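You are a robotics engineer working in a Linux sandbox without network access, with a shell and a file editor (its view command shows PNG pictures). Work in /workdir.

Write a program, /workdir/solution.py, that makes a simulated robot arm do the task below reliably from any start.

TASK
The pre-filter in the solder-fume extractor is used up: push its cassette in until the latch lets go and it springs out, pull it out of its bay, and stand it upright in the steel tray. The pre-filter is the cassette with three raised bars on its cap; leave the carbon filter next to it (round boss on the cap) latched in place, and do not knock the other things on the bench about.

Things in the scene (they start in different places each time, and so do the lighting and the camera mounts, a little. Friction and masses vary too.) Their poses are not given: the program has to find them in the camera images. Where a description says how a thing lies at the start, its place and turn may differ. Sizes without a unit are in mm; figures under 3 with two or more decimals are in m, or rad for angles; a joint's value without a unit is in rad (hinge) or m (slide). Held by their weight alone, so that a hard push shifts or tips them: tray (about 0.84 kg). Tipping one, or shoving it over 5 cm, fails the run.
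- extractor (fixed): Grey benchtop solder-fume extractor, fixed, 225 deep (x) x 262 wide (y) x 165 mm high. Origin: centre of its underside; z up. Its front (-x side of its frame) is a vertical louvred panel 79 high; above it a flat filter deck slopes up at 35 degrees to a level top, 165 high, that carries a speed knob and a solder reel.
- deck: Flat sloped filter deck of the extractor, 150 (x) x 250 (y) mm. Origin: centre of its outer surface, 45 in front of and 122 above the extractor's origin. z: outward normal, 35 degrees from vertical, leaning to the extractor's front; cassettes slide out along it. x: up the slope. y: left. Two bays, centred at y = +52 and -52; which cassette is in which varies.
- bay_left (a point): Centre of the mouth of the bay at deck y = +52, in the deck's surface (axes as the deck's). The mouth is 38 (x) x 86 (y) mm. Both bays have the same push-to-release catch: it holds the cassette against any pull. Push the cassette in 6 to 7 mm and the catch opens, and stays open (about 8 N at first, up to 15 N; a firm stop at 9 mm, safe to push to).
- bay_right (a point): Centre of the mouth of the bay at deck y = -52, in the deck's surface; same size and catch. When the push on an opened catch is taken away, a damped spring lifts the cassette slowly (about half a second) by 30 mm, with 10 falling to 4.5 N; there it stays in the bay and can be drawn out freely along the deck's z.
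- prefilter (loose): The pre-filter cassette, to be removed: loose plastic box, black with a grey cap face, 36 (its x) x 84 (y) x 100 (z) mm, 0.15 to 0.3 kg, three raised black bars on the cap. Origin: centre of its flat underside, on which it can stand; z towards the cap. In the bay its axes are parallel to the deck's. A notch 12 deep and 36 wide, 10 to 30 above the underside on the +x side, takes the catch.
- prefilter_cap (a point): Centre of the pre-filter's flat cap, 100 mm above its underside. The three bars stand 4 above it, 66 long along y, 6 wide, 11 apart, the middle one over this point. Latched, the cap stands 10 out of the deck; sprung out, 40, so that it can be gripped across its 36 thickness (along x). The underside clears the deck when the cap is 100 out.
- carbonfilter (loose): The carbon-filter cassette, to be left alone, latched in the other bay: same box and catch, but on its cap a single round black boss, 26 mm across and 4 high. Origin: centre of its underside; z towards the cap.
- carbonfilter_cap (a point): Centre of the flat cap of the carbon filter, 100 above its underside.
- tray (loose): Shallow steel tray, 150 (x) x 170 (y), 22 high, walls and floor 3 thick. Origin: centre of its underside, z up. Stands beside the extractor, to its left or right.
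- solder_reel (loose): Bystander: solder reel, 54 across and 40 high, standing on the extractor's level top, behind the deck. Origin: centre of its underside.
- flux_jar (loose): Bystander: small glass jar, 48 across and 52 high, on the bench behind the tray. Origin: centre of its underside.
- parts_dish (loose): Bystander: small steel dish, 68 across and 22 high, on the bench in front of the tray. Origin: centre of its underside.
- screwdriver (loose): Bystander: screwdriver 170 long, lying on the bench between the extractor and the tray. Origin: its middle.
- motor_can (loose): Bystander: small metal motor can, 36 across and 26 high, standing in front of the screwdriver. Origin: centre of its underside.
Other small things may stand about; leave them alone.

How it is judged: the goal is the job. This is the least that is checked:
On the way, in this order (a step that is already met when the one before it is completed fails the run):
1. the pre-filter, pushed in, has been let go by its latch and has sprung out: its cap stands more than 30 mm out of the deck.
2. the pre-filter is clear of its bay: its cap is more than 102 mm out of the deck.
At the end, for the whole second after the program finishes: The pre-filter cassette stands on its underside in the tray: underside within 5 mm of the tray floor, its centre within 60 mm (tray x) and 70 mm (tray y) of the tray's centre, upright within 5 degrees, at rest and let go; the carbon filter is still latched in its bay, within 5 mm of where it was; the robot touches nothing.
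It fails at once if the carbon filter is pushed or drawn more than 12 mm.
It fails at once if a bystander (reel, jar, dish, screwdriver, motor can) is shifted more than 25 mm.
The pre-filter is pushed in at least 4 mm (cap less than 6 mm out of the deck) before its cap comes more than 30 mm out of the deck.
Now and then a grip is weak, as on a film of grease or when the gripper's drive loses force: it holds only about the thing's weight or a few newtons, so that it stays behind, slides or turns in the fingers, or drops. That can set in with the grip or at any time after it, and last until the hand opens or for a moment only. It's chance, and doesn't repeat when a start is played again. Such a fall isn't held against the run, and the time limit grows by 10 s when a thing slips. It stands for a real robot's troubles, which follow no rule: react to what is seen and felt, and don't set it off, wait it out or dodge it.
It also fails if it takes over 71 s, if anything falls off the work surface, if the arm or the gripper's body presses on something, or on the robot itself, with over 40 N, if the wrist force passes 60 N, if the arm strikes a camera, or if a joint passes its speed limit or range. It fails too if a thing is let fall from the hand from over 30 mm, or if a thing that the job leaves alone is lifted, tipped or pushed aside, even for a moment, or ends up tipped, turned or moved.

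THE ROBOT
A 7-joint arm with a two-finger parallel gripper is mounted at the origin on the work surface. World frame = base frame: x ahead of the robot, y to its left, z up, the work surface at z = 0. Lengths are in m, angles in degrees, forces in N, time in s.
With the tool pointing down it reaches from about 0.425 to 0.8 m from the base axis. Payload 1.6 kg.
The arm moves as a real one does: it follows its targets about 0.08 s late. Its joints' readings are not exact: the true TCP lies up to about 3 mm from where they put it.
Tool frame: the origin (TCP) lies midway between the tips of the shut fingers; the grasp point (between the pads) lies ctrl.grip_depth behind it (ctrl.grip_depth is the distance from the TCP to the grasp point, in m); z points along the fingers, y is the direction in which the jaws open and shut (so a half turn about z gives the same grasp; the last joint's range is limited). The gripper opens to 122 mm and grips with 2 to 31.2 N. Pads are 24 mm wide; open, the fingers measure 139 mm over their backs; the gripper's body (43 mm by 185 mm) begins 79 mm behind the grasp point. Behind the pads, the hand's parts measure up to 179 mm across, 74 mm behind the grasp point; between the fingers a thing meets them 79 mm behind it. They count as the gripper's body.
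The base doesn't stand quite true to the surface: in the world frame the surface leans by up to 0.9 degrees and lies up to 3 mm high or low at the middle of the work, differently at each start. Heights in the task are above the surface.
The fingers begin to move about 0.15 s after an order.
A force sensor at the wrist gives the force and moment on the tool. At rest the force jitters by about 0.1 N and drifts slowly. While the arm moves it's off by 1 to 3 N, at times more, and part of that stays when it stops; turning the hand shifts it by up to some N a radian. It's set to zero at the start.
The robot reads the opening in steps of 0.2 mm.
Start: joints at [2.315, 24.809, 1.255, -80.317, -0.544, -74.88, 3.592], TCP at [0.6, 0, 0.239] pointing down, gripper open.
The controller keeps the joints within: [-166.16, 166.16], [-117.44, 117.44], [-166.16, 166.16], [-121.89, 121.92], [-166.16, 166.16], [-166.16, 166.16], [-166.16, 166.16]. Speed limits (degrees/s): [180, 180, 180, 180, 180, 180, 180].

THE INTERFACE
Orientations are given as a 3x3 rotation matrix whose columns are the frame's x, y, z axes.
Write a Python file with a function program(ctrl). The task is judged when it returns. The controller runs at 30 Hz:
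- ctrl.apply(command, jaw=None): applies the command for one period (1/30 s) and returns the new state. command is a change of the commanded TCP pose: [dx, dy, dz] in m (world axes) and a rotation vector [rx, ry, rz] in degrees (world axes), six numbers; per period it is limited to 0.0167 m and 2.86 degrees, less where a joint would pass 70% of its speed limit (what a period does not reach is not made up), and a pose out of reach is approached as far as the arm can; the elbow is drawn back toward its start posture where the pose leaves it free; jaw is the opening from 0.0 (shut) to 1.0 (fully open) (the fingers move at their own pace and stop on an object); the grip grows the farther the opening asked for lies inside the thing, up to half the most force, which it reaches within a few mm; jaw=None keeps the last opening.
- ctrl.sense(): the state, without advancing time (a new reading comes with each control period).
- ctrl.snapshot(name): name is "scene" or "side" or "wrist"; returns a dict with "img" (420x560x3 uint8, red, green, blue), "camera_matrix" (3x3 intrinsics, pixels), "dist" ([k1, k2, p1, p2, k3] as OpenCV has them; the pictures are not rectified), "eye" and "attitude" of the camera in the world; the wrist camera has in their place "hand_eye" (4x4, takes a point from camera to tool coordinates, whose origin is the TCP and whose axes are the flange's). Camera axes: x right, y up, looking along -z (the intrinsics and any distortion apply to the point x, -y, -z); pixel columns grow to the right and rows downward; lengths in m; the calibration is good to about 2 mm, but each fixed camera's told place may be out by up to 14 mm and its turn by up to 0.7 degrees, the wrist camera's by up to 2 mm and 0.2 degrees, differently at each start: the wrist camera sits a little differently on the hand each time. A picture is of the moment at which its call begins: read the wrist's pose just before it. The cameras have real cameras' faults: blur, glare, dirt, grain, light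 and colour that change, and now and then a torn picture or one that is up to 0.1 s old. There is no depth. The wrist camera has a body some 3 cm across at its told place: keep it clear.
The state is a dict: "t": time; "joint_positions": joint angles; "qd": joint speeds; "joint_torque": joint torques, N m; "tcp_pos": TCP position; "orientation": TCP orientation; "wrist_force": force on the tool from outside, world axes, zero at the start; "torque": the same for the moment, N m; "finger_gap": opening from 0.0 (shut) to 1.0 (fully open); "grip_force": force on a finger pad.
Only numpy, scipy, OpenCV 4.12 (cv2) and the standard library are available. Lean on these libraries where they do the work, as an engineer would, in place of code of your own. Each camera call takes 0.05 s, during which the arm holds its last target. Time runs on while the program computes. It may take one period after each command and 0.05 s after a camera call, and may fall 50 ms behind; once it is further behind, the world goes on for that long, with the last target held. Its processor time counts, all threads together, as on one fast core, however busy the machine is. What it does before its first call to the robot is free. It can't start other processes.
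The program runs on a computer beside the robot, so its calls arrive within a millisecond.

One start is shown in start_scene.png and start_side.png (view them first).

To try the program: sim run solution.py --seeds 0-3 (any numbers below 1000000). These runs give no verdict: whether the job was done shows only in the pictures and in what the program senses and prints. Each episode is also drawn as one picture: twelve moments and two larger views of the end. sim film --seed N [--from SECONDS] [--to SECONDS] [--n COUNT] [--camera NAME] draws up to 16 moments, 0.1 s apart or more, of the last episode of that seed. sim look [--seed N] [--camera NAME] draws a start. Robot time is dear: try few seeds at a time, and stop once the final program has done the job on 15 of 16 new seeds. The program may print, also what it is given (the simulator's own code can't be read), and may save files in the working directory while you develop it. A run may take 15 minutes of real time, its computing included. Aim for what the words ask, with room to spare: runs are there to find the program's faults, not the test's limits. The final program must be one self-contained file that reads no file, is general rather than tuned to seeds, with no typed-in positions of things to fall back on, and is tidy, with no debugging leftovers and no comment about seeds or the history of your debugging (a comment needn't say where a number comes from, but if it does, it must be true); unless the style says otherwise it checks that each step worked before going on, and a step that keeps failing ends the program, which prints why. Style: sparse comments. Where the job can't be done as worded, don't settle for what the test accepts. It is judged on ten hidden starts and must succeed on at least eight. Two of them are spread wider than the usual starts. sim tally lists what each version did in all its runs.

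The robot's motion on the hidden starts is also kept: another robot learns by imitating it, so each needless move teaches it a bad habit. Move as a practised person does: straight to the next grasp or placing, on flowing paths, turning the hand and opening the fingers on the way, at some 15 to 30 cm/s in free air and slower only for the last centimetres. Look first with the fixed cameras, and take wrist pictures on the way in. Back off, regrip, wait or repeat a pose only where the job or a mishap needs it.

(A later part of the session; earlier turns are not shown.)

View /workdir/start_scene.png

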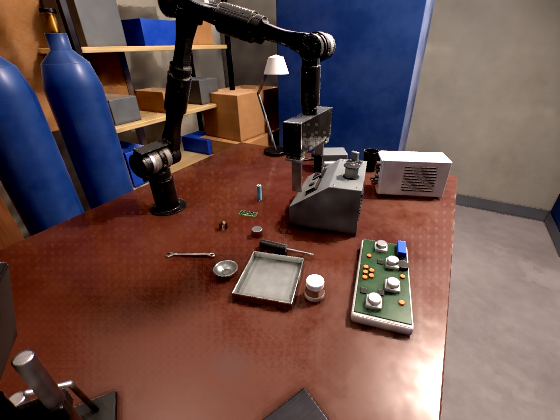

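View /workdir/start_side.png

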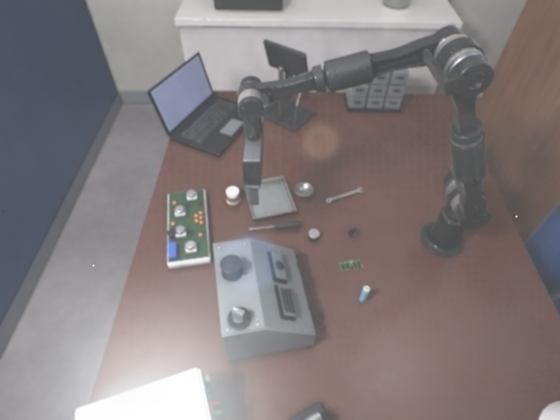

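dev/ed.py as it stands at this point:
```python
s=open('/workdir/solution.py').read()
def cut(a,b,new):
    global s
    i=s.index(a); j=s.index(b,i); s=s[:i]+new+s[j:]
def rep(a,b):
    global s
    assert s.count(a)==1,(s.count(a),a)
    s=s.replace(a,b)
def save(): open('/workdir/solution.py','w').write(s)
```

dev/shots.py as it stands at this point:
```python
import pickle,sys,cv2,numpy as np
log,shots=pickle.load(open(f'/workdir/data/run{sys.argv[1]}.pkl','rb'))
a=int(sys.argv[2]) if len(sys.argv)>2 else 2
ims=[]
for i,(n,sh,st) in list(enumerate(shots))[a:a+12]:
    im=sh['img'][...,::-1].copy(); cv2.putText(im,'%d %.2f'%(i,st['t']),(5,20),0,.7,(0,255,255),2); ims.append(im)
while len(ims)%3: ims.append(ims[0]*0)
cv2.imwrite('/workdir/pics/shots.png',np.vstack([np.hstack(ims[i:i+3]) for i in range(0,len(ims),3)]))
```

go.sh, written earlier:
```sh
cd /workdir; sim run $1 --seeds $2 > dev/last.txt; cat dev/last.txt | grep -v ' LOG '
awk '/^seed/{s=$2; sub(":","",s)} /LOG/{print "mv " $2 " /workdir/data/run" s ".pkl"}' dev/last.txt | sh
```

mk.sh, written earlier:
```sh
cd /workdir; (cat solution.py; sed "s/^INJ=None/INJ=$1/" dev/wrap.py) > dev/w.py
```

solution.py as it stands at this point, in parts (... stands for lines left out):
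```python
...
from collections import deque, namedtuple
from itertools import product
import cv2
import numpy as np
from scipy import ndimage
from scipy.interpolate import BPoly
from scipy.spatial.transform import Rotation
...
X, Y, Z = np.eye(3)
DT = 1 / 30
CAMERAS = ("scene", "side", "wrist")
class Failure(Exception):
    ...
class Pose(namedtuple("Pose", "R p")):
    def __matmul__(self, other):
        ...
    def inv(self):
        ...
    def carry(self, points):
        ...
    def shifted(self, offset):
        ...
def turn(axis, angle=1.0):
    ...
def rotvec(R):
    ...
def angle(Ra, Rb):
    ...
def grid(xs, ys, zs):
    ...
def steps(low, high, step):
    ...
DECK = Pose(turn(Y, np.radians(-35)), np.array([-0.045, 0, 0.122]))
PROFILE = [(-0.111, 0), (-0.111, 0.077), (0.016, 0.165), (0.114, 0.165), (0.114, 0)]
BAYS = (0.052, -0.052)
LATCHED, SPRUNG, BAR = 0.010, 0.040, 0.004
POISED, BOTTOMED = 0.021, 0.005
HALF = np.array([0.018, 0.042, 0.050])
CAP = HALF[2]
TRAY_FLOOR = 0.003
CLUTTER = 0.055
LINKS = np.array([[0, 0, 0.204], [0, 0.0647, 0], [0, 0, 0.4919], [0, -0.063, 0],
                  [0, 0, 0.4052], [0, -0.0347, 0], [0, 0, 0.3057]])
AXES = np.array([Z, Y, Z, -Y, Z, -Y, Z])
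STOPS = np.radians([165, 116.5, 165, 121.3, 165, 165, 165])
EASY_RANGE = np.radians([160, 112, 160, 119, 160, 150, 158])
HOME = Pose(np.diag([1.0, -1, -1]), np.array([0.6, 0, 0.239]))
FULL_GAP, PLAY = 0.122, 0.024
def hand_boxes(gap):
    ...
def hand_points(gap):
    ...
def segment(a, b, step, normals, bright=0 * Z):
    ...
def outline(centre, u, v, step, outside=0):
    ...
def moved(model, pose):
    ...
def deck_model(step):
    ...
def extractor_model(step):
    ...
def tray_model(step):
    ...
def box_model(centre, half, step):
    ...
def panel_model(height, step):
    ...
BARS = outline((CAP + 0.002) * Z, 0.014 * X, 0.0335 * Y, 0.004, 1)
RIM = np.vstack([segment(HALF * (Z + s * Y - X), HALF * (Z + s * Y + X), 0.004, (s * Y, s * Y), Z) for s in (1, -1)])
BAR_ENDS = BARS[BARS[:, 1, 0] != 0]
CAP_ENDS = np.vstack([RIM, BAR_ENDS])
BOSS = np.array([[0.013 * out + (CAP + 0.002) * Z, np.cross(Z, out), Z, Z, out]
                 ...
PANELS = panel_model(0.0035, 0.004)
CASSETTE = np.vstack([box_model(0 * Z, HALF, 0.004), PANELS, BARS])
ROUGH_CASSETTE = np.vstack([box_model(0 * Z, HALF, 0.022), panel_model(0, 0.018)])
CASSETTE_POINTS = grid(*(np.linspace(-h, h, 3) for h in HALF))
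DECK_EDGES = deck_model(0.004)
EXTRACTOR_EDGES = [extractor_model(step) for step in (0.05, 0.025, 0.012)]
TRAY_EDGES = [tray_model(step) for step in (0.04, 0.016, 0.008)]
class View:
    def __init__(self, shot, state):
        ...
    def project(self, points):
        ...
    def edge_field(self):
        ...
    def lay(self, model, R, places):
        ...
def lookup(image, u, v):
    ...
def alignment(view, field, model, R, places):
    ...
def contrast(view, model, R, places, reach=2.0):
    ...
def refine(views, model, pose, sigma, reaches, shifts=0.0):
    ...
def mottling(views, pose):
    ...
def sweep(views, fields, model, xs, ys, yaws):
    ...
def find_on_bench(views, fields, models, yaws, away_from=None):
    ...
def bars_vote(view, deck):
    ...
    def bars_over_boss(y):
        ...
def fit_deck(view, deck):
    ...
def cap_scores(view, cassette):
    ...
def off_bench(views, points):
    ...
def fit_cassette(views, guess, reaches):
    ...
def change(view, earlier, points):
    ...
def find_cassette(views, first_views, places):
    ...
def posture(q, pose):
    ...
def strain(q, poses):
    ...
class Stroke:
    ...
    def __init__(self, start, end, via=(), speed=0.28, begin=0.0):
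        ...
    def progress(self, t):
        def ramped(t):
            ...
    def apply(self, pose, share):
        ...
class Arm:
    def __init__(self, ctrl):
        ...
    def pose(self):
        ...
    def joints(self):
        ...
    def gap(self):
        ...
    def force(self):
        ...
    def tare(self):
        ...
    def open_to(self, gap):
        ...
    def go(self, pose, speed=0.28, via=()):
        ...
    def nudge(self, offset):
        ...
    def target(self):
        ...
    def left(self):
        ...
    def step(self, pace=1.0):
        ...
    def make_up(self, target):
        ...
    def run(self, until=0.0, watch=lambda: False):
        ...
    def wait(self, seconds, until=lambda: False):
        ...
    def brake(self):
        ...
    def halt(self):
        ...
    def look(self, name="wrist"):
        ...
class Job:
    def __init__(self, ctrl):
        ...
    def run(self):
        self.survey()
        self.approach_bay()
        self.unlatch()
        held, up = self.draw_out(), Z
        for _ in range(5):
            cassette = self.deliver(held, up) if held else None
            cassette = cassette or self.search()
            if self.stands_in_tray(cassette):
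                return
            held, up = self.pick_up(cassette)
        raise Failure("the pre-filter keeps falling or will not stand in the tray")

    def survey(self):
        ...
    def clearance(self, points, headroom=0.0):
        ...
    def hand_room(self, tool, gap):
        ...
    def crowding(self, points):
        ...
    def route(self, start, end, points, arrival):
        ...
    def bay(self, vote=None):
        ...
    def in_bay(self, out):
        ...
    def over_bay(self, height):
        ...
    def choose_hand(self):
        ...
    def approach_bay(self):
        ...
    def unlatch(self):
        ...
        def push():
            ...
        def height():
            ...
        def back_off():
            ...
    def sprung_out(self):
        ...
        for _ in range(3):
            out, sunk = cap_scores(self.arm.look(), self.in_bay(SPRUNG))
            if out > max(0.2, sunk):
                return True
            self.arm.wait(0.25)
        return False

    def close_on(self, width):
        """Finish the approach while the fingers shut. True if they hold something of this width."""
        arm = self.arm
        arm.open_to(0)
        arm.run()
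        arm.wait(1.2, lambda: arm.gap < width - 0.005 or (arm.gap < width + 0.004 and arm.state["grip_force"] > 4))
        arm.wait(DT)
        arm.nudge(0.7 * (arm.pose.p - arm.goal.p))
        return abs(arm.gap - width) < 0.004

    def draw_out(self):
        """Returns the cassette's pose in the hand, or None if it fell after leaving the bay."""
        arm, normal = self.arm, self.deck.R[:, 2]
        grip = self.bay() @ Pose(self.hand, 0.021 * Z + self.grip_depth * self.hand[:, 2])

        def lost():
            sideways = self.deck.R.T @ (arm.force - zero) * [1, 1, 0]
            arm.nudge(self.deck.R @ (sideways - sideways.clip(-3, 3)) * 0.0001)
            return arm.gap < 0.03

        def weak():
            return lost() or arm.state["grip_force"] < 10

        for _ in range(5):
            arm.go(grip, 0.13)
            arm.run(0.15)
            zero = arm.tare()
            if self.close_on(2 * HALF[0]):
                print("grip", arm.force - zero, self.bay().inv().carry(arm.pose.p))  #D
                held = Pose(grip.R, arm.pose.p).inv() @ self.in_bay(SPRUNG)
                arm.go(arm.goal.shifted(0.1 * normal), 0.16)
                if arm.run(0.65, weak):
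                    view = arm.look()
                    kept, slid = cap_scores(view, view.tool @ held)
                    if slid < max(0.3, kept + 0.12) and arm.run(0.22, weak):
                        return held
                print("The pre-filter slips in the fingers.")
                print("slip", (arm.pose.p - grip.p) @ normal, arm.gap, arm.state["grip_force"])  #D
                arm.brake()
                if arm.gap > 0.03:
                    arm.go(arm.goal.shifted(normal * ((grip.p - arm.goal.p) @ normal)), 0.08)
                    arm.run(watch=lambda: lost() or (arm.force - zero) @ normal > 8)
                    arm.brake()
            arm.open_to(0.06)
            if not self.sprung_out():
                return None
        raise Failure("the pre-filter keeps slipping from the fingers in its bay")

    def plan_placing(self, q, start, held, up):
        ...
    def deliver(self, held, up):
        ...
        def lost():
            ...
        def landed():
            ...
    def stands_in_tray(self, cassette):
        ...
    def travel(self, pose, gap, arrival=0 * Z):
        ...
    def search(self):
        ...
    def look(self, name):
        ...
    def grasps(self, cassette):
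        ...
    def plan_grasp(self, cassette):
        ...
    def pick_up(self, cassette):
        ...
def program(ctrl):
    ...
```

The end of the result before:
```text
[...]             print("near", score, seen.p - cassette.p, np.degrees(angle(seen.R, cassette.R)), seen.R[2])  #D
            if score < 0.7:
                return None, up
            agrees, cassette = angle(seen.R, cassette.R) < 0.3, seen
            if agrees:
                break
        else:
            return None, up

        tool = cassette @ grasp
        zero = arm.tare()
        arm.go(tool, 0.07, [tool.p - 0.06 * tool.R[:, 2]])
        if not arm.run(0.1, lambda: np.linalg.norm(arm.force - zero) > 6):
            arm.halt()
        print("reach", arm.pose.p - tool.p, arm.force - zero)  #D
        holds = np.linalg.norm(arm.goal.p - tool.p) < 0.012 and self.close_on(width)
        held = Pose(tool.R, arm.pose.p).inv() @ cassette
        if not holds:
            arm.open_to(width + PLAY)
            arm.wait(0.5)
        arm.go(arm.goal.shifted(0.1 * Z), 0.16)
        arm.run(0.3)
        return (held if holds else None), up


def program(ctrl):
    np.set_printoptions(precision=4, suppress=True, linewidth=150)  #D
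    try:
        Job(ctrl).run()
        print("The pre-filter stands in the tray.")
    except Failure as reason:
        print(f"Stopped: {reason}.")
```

```bash
cd /workdir; python3 - <<'E'
import sys; sys.path.insert(0,'dev')
from ed import *
rep('''            cassette = cassette or self.search()
''','''            if held and not cassette and self.back_in_bay():
                held, up = self.draw_out(), Z
                continue
            cassette = cassette or self.search()
''')
rep('''    def close_on(''','''    def back_in_bay(self):
        """After a fall close above the bay, whether the cassette has slid back in."""
        if np.linalg.norm(self.bay().inv().carry(self.arm.pose.p)[:2]) > 0.06:
            return False
        self.arm.open_to(0.06)
        self.arm.go(self.over_bay(0.11), 0.15)
        self.arm.run()
        return self.sprung_out()

    def close_on(''')
rep('''                    arm.brake()
            arm.open_to(0.06)
            if not self.sprung_out():
                return None
''','''                    arm.brake()
            arm.open_to(0.06)
            if not (gripped or self.arm.gap > 0.02) or not self.sprung_out():
                return None
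''')
rep("            if self.close_on(2 * HALF[0]):\n","            gripped = self.close_on(2 * HALF[0])\n            if gripped:\n")
rep("            if not (gripped or self.arm.gap > 0.02) or not self.sprung_out():","            if (not gripped and arm.gap < 0.033) or not self.sprung_out():")
rep('''"""Returns the cassette's pose in the hand, or None if it fell after leaving the bay."""''','''"""Returns the cassette's pose in the hand, or None if it is in neither the hand nor the bay."""''')
save()
E
bash dev/mk.sh "(0.0,0.75,36.6,1.0)"; bash dev/go.sh dev/w.py 38-41 | grep -v "^    \(fits\|guesses\|survey\|deck\|push\)"; bash dev/mk.sh "(2.3,3.2,37.5,1.0)"; bash dev/go.sh dev/w.py 42-44 | grep -v "^    \(fits\|guesses\|survey\|deck\|push\)"
```

```text
seed 38: ran (36.0 s, 3.32 s of it while the program computed)
  peaks (forces smoothed over 0.04 s; joint_speed as a share of its limit): {'wrist_N': 32.03, 'joint_speed': 0.68}
  printed:
    inject at 0.53
    cap [0. 0. 0.] 0.7644661 0.3427716
    grip [-2.616  -0.3086  0.2132] [-0.0005 -0.0044  0.0094]
    cap [0.    0.003 0.004] 0.7628571 0.14128248
    The pre-filter slips in the fingers.
    slip 0.06345358826739302 0.03613369422572178 0.8255997207015753
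    cap [ 0.    -0.003 -0.03 ] 0.24389333 0.48228678
    cap [ 0.    -0.003 -0.032] 0.17385188 0.3736226
    cap [ 0.     0.    -0.026] 0.14347343 0.4066645
    search 1.8695083314449497 [0.2807 0.2806 0.0129] [ 0.9994 -0.0209  0.0262]
    grasp 9.01857786200413 [-0. -1. -0.] [ 0.9659  0.     -0.2588] [-0.0051  0.     -0.0087] [1. 0. 0.]
    near 2.0087766759740053 [-0.0015  0.0029  0.0009] 2.9293168928523587 [ 0.9998 -0.0043 -0.0213]
    reach [ 0.0136 -0.0067  0.0541] [ 2.187  -0.5454  9.4926]
    search 2.103487586364251 [0.2789 0.2836 0.0143] [0.9994 0.     0.0354]
    grasp 8.250881075821017 [-0. -1. -0.] [ 0.9659  0.     -0.2588] [-0.0051  0.     -0.0087] [1. 0. 0.]
    near 1.9614788943249164 [ 0.0001 -0.0002 -0.0006] 2.9235374643837524 [ 0.9999  0.0024 -0.015 ]
    reach [ 0.0137 -0.0057  0.0559] [ 1.9903 -0.9998  7.503 ]
    search 2.15585679258629 [0.2792 0.2837 0.0148] [ 0.9993 -0.0133  0.0345]
    grasp 8.234061900717833 [-0. -1. -0.] [ 0.9659  0.     -0.2588] [-0.0051  0.     -0.0087] [1. 0. 0.]
    near 1.9613769670971446 [ 0.0001 -0.0003 -0.001 ] 3.2198504756021697 [ 0.9998  0.0056 -0.0184]
    reach [ 0.0124 -0.0053  0.0552] [ 0.3753 -0.3763 10.7714]
    search 2.117645291909008 [0.2793 0.2838 0.0149] [ 0.9993 -0.0001  0.0386]
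    grasp 8.242132968622702 [-0. -1. -0.] [ 0.9659  0.     -0.2588] [-0.0051  0.     -0.0087] [1. 0. 0.]
    near 1.9468540004564119 [-0.0002 -0.0005 -0.0012] 3.0833881522626267 [ 0.9999 -0.0055 -0.0149]
    reach [ 0.0141 -0.005   0.0561] [2.1618 0.4598 6.9247]
    search 2.1456227837331476 [0.2789 0.2836 0.0147] [ 0.9995 -0.0019  0.0329]
    grasp 8.250647939465777 [-0. -1. -0.] [ 0.9659  0.     -0.2588] [-0.0051  0.     -0.0087] [1. 0. 0.]
    near 1.9691204448373896 [ 0.0001 -0.0003 -0.0012] 2.8495824217608288 [ 0.9999 -0.0008 -0.0168]
    reach [ 0.0138 -0.0052  0.0561] [1.5918 0.753  7.7571]
    Stopped: the pre-filter keeps falling or will not stand in the tray.
    q4 min -118.3  q6 max -37.4  q7 absmax 59
seed 39: ran (13.31 s, 0.38 s of it while the program computed)
  peaks (forces smoothed over 0.04 s; joint_speed as a share of its limit): {'wrist_N': 22.09, 'joint_speed': 0.63}
  printed:
    inject at 0.16
    cap [ 0.    -0.002  0.   ] 0.8442739 0.6592623
    grip [-1.4966  1.9954  0.0438] [0.0002 0.0006 0.0095]
    The pre-filter slips in the fingers.
    slip 0.005088470111842019 0.03613369422572178 1.6930967196822166
    cap [ 0.    -0.002  0.   ] 0.8434749 0.50846106
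    grip [-0.1494 -0.1238  0.0846] [ 0.0002 -0.0002  0.009 ]
    cap [ 0.    -0.002  0.   ] 0.8468927 0.42956686
    down 0.6178684509400759 [ 0.0001  0.0014 -0.0007] [-1.4145  0.8606  6.6319]
    stands 0.70049167
    The pre-filter stands in the tray.
    q4 min -116.8  q6 max -22.1  q7 absmax 123
seed 40: ran (17.94 s, 2.49 s of it while the program computed)
  peaks (forces smoothed over 0.04 s; joint_speed as a share of its limit): {'wrist_N': 29.23, 'joint_speed': 0.59}
  printed:
    inject at 0.61
    cap [ 0.    -0.003  0.002] 0.66867405 0.56447893
    grip [-2.5313  1.6692  0.717 ] [-0.0013  0.0014  0.0097]
    cap [ 0.    -0.002  0.   ] 0.57355976 0.2280964
    The pre-filter slips in the fingers.
    slip 0.07357093719953577 0.03613369422572178 1.5298161283135414
    cap [ 0.     0.003 -0.022] 0.32954612 0.35184792
    cap [ 0.    -0.002 -0.024] 0.023504 0.26033288
    cap [ 0.    -0.003 -0.02 ] 0.034014113 0.26713634
    search 1.1284356560983215 [ 0.4586 -0.1151  0.0432] [0.0282 0.9994 0.0206]
    search 1.1382786233863205 [ 0.4559 -0.1126  0.0467] [ 0.1326 -0.9902  0.0437]
    search 1.0014295199233563 [0.4685 0.1603 0.0076] [ 0.997  -0.0246  0.0729]
    search 1.3316936777582784 [ 0.4604 -0.1186  0.0477] [-0.0105 -0.9998  0.0143]
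    Stopped: the fallen pre-filter lies where the hand cannot take it.
    q4 min -117.7  q6 max -20.7  q7 absmax 121
seed 41: ran (20.23 s, 1.02 s of it while the program computed)
  peaks (forces smoothed over 0.04 s; joint_speed as a share of its limit): {'wrist_N': 33.23, 'joint_speed': 0.77}
  printed:
    inject at 0.65
    cap [0.    0.003 0.002] 0.8050581 0.3272434
    grip [-2.7061 -0.7368 -0.1529] [-0.0008 -0.0079  0.0108]
    cap [0.    0.001 0.   ] 0.613868 0.3444885
    The pre-filter slips in the fingers.
    slip 0.07932947758205783 0.03613369422572178 1.2608547694981098
    cap [ 0.     0.003 -0.03 ] 0.059493262 0.3329426
    cap [ 0.     0.002 -0.032] 0.14358838 0.37160316
    cap [ 0.     0.001 -0.034] 0.085672475 0.3450057
    search 2.1184696055982175 [0.34   0.1696 0.0218] [0.9997 0.0136 0.0196]
    grasp 8.21404620506322 [-0. -1. -0.] [ 0.9659  0.     -0.2588] [-0.0051  0.     -0.0087] [1. 0. 0.]
    near 2.023273203420768 [-0.0013 -0.0011 -0.003 ] 179.34079584779764 [0.9986 0.0067 0.0518]
    grasp 1.9594270946848997 [0. 1. 0.] [0.866 0.    0.5  ] [-0.004   0.      0.0168] [0. 0. 1.]
    near 1.9365696227007065 [0.0001 0.0002 0.0001] 0.7435305289812518 [0.9991 0.0075 0.0411]
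    reach [0.0002 0.0014 0.002 ] [-1.1558  0.9348  0.6894]
    down 1.678485811658891 [-0.0013  0.003   0.0029] [-0.7875 -1.0174  4.8456]
    stands 0.3571944
    The pre-filter stands in the tray.
    q4 min -119.6  q6 max -40.4  q7 absmax 147
seed 38 drawn, picture: /workdir/pics/film_72_38.png
seed 39 drawn, picture: /workdir/pics/film_72_39.png
seed 40 drawn, picture: /workdir/pics/film_72_40.png
seed 41 drawn, picture: /workdir/pics/film_72_41.png
4 run
seed 42: ran (10.95 s, 0.3 s of it while the program computed)
  peaks (forces smoothed over 0.04 s; joint_speed as a share of its limit): {'wrist_N': 21.2, 'joint_speed': 0.34}
  printed:
    inject at 3.04
    cap [0.    0.    0.002] 0.7994272 0.15105148
    grip [-1.1138 -0.7669  0.1594] [ 0.     -0.0104  0.0111]
    cap [0.    0.001 0.002] 0.6346859 0.38839164
    down 0.6163226514137644 [ 0.0005 -0.0001 -0.013 ] [0.939  0.2185 2.5596]
    stands 0.69912326
    The pre-filter stands in the tray.
    q4 min -116.5  q6 max -47.2  q7 absmax 73
seed 43: ran (12.06 s, 0.82 s of it while the program computed)
  peaks (forces smoothed over 0.04 s; joint_speed as a share of its limit): {'wrist_N': 21.73, 'joint_speed': 0.53}
  printed:
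    inject at 2.50
    cap [0.    0.001 0.   ] 0.7745908 0.2938335
    grip [-1.6645 -0.6664  1.2298] [-0.0006 -0.008   0.0106]
    cap [0.    0.003 0.   ] 0.53165245 0.14373739
    down 0.6154063622725731 [ 0.0015 -0.002   0.0395] [-0.6085  3.0148 10.5426]
    stands 0.15947008
    search 1.421191242246084 [ 0.4531 -0.2219  0.0591] [0.0129 0.0125 0.9998]
    The pre-filter stands in the tray.
    q4 min -120.5  q6 max -33.6  q7 absmax 126
seed 44: ran (10.47 s, 0.32 s of it while the program computed)
  peaks (forces smoothed over 0.04 s; joint_speed as a share of its limit): {'wrist_N': 23.16, 'joint_speed': 0.35}
  printed:
    inject at 2.38
    cap [0.    0.    0.002] 0.7634081 0.39485762
    grip [-2.9495 -1.332   0.6753] [-0.0011  0.0068  0.0114]
    cap [0.    0.003 0.   ] 0.47725913 0.41794282
    down 0.617611870628139 [ 0.0001  0.     -0.0124] [ 0.4332  0.1194 -0.2952]
    stands 0.7331008
    The pre-filter stands in the tray.
    q4 min -119.3  q6 max -48.3  q7 absmax 40
seed 42 drawn, picture: /workdir/pics/film_75_42.png
seed 43 drawn, picture: /workdir/pics/film_75_43.png
seed 44 drawn, picture: /workdir/pics/film_75_44.png
3 run
```

```bash
cd /workdir; sim film --seed 40 --from 5.3 --to 8.6 --n 12 --camera side; sim film --seed 38 --from 10 --to 13.5 --n 8 --camera side; python3 dev/shots.py 40 5; for s in 38 40 41; do cp data/run$s.pkl data/run9$s.pkl; done; ls -t pics | head -4
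```

View /workdir/pics/film_72_38.png

View /workdir/pics/shots.png

```text
picture: /workdir/pics/part_0_40.png
picture: /workdir/pics/part_1_38.png
shots.png
part_1_38.png
part_0_40.png
film_75_44.png
```

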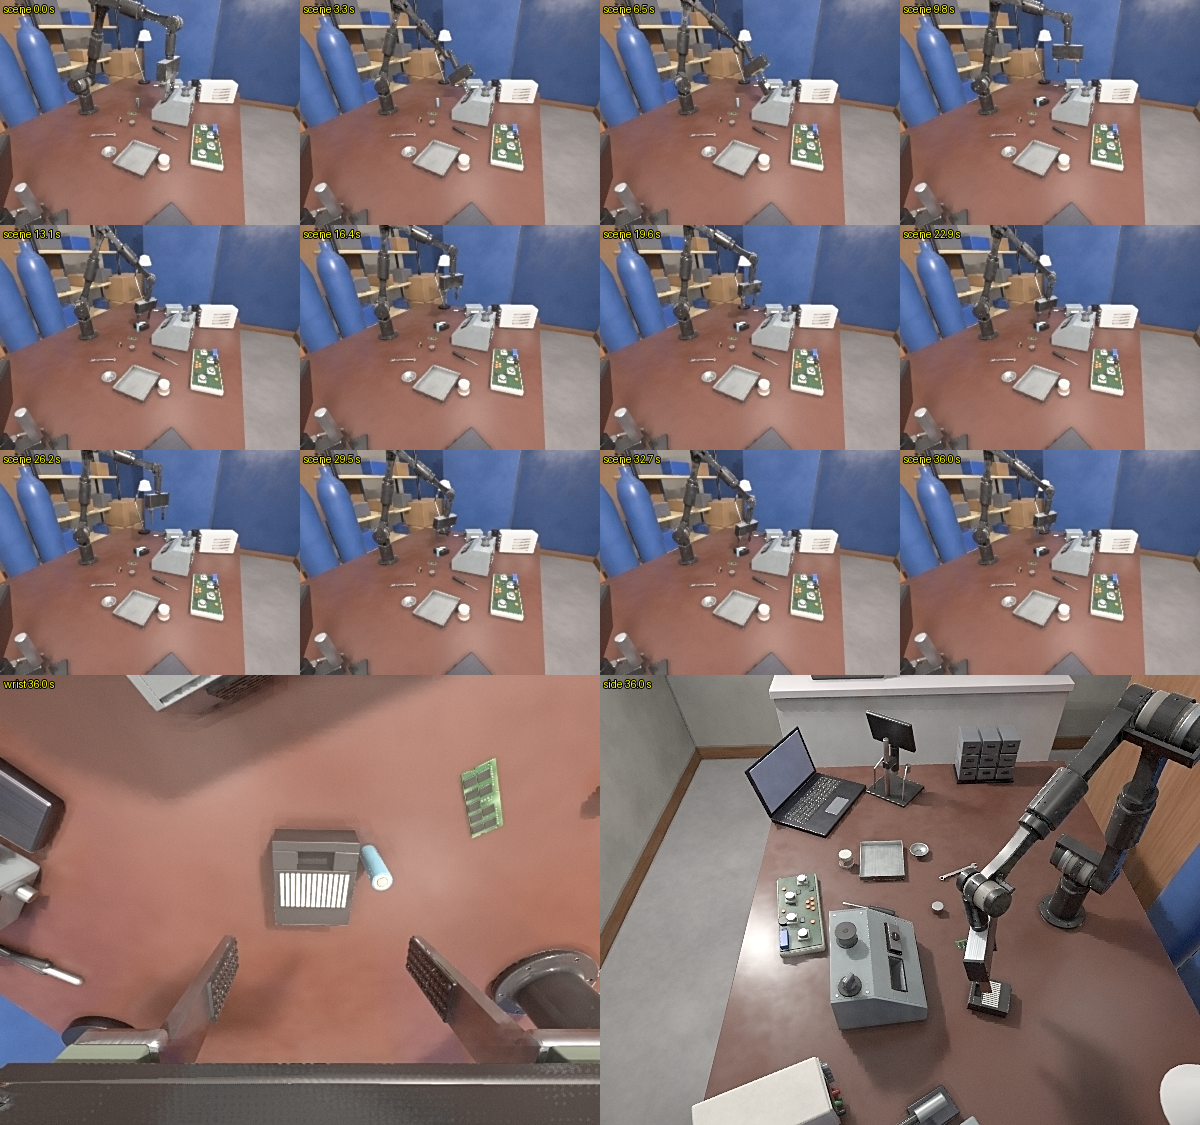

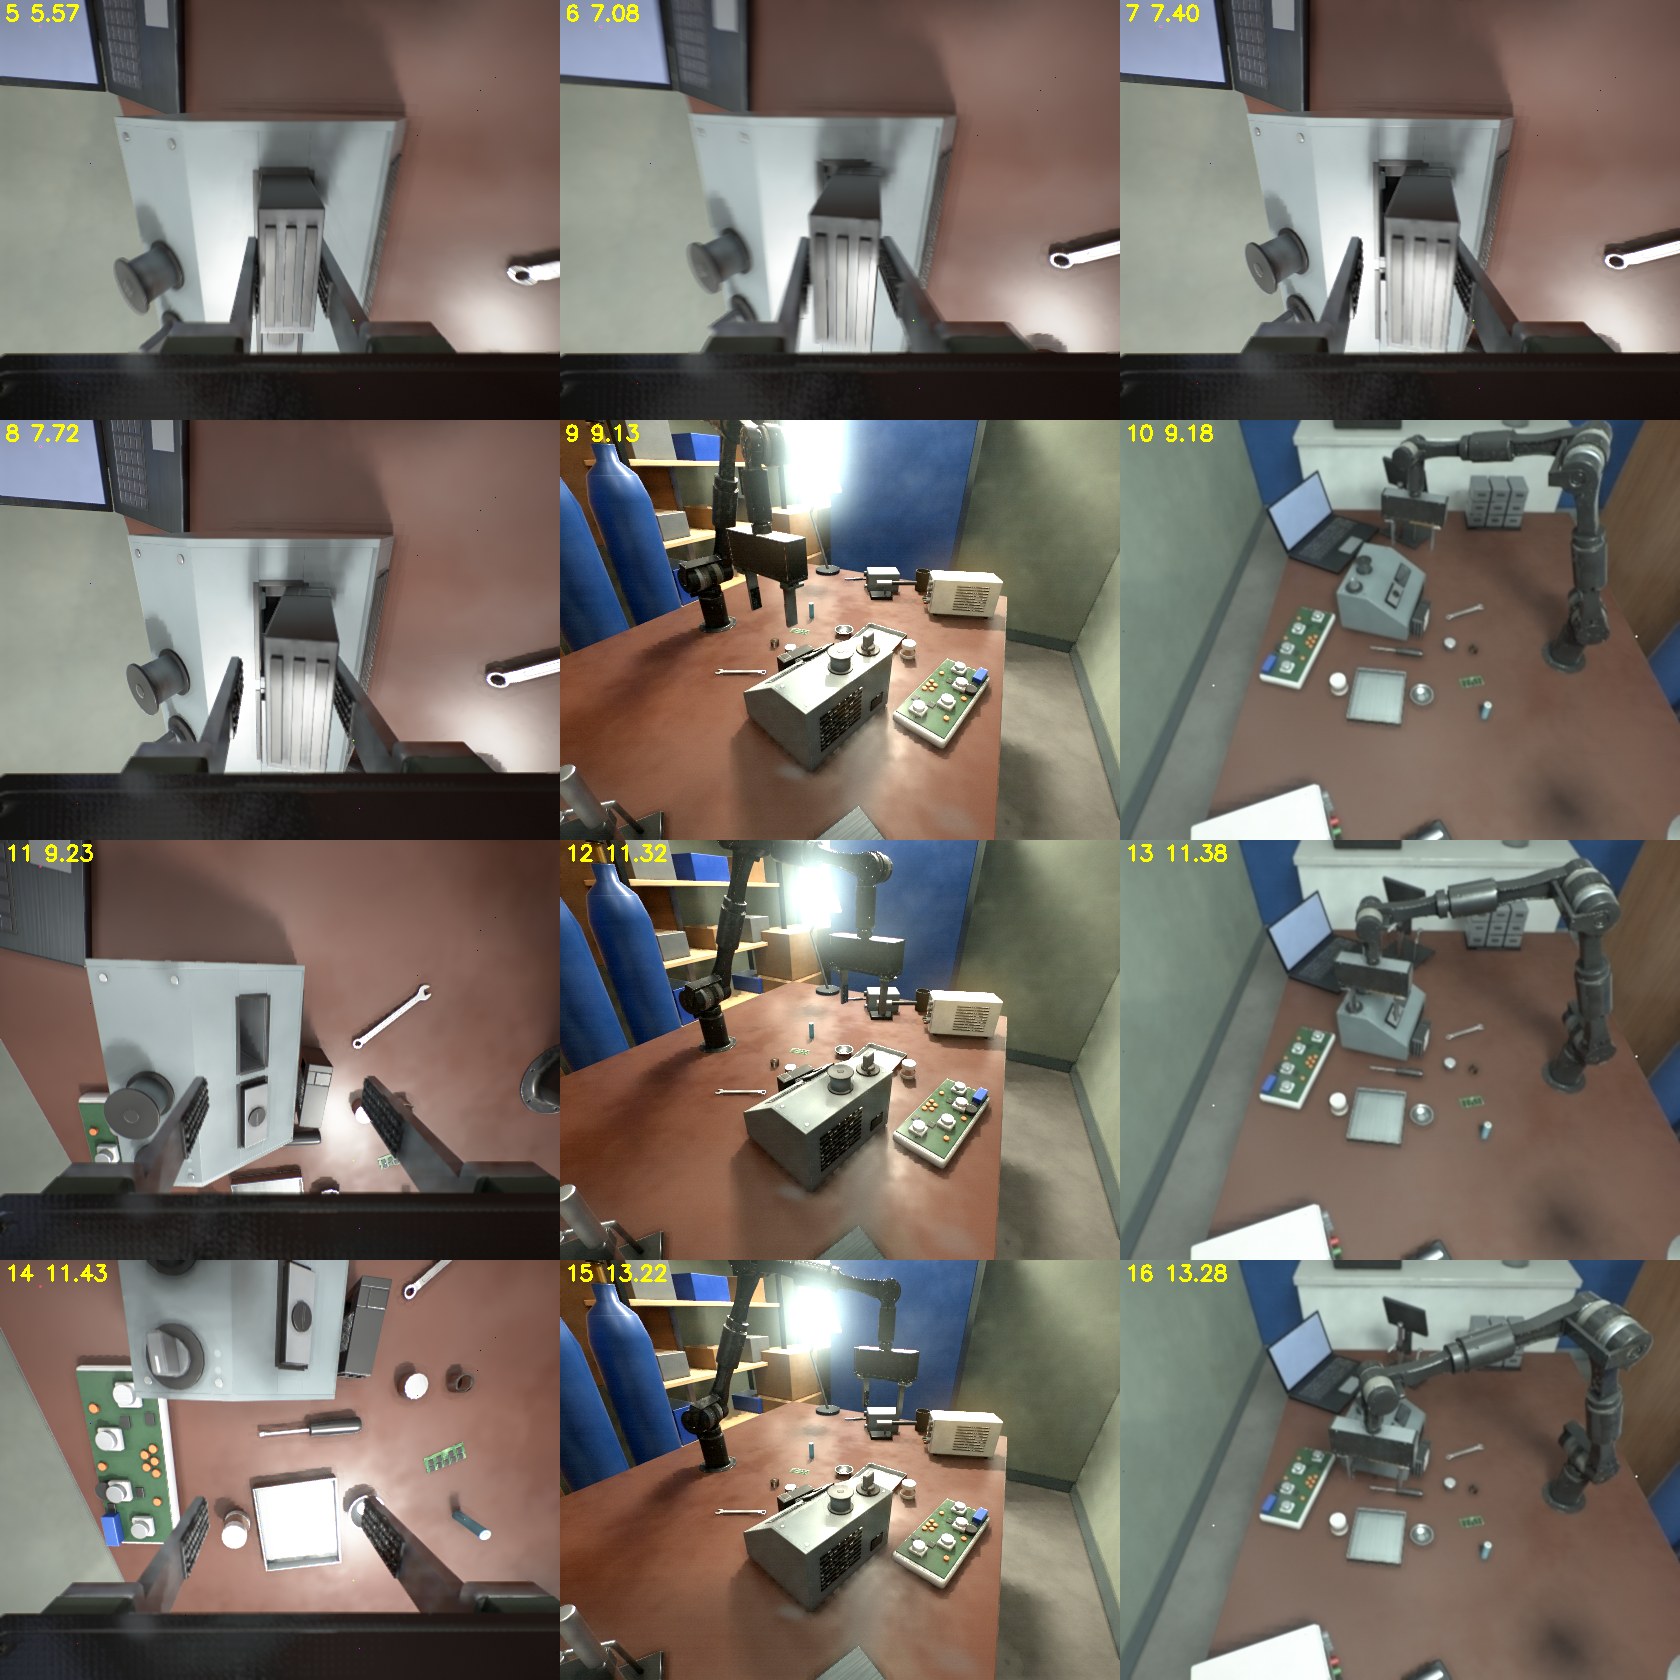

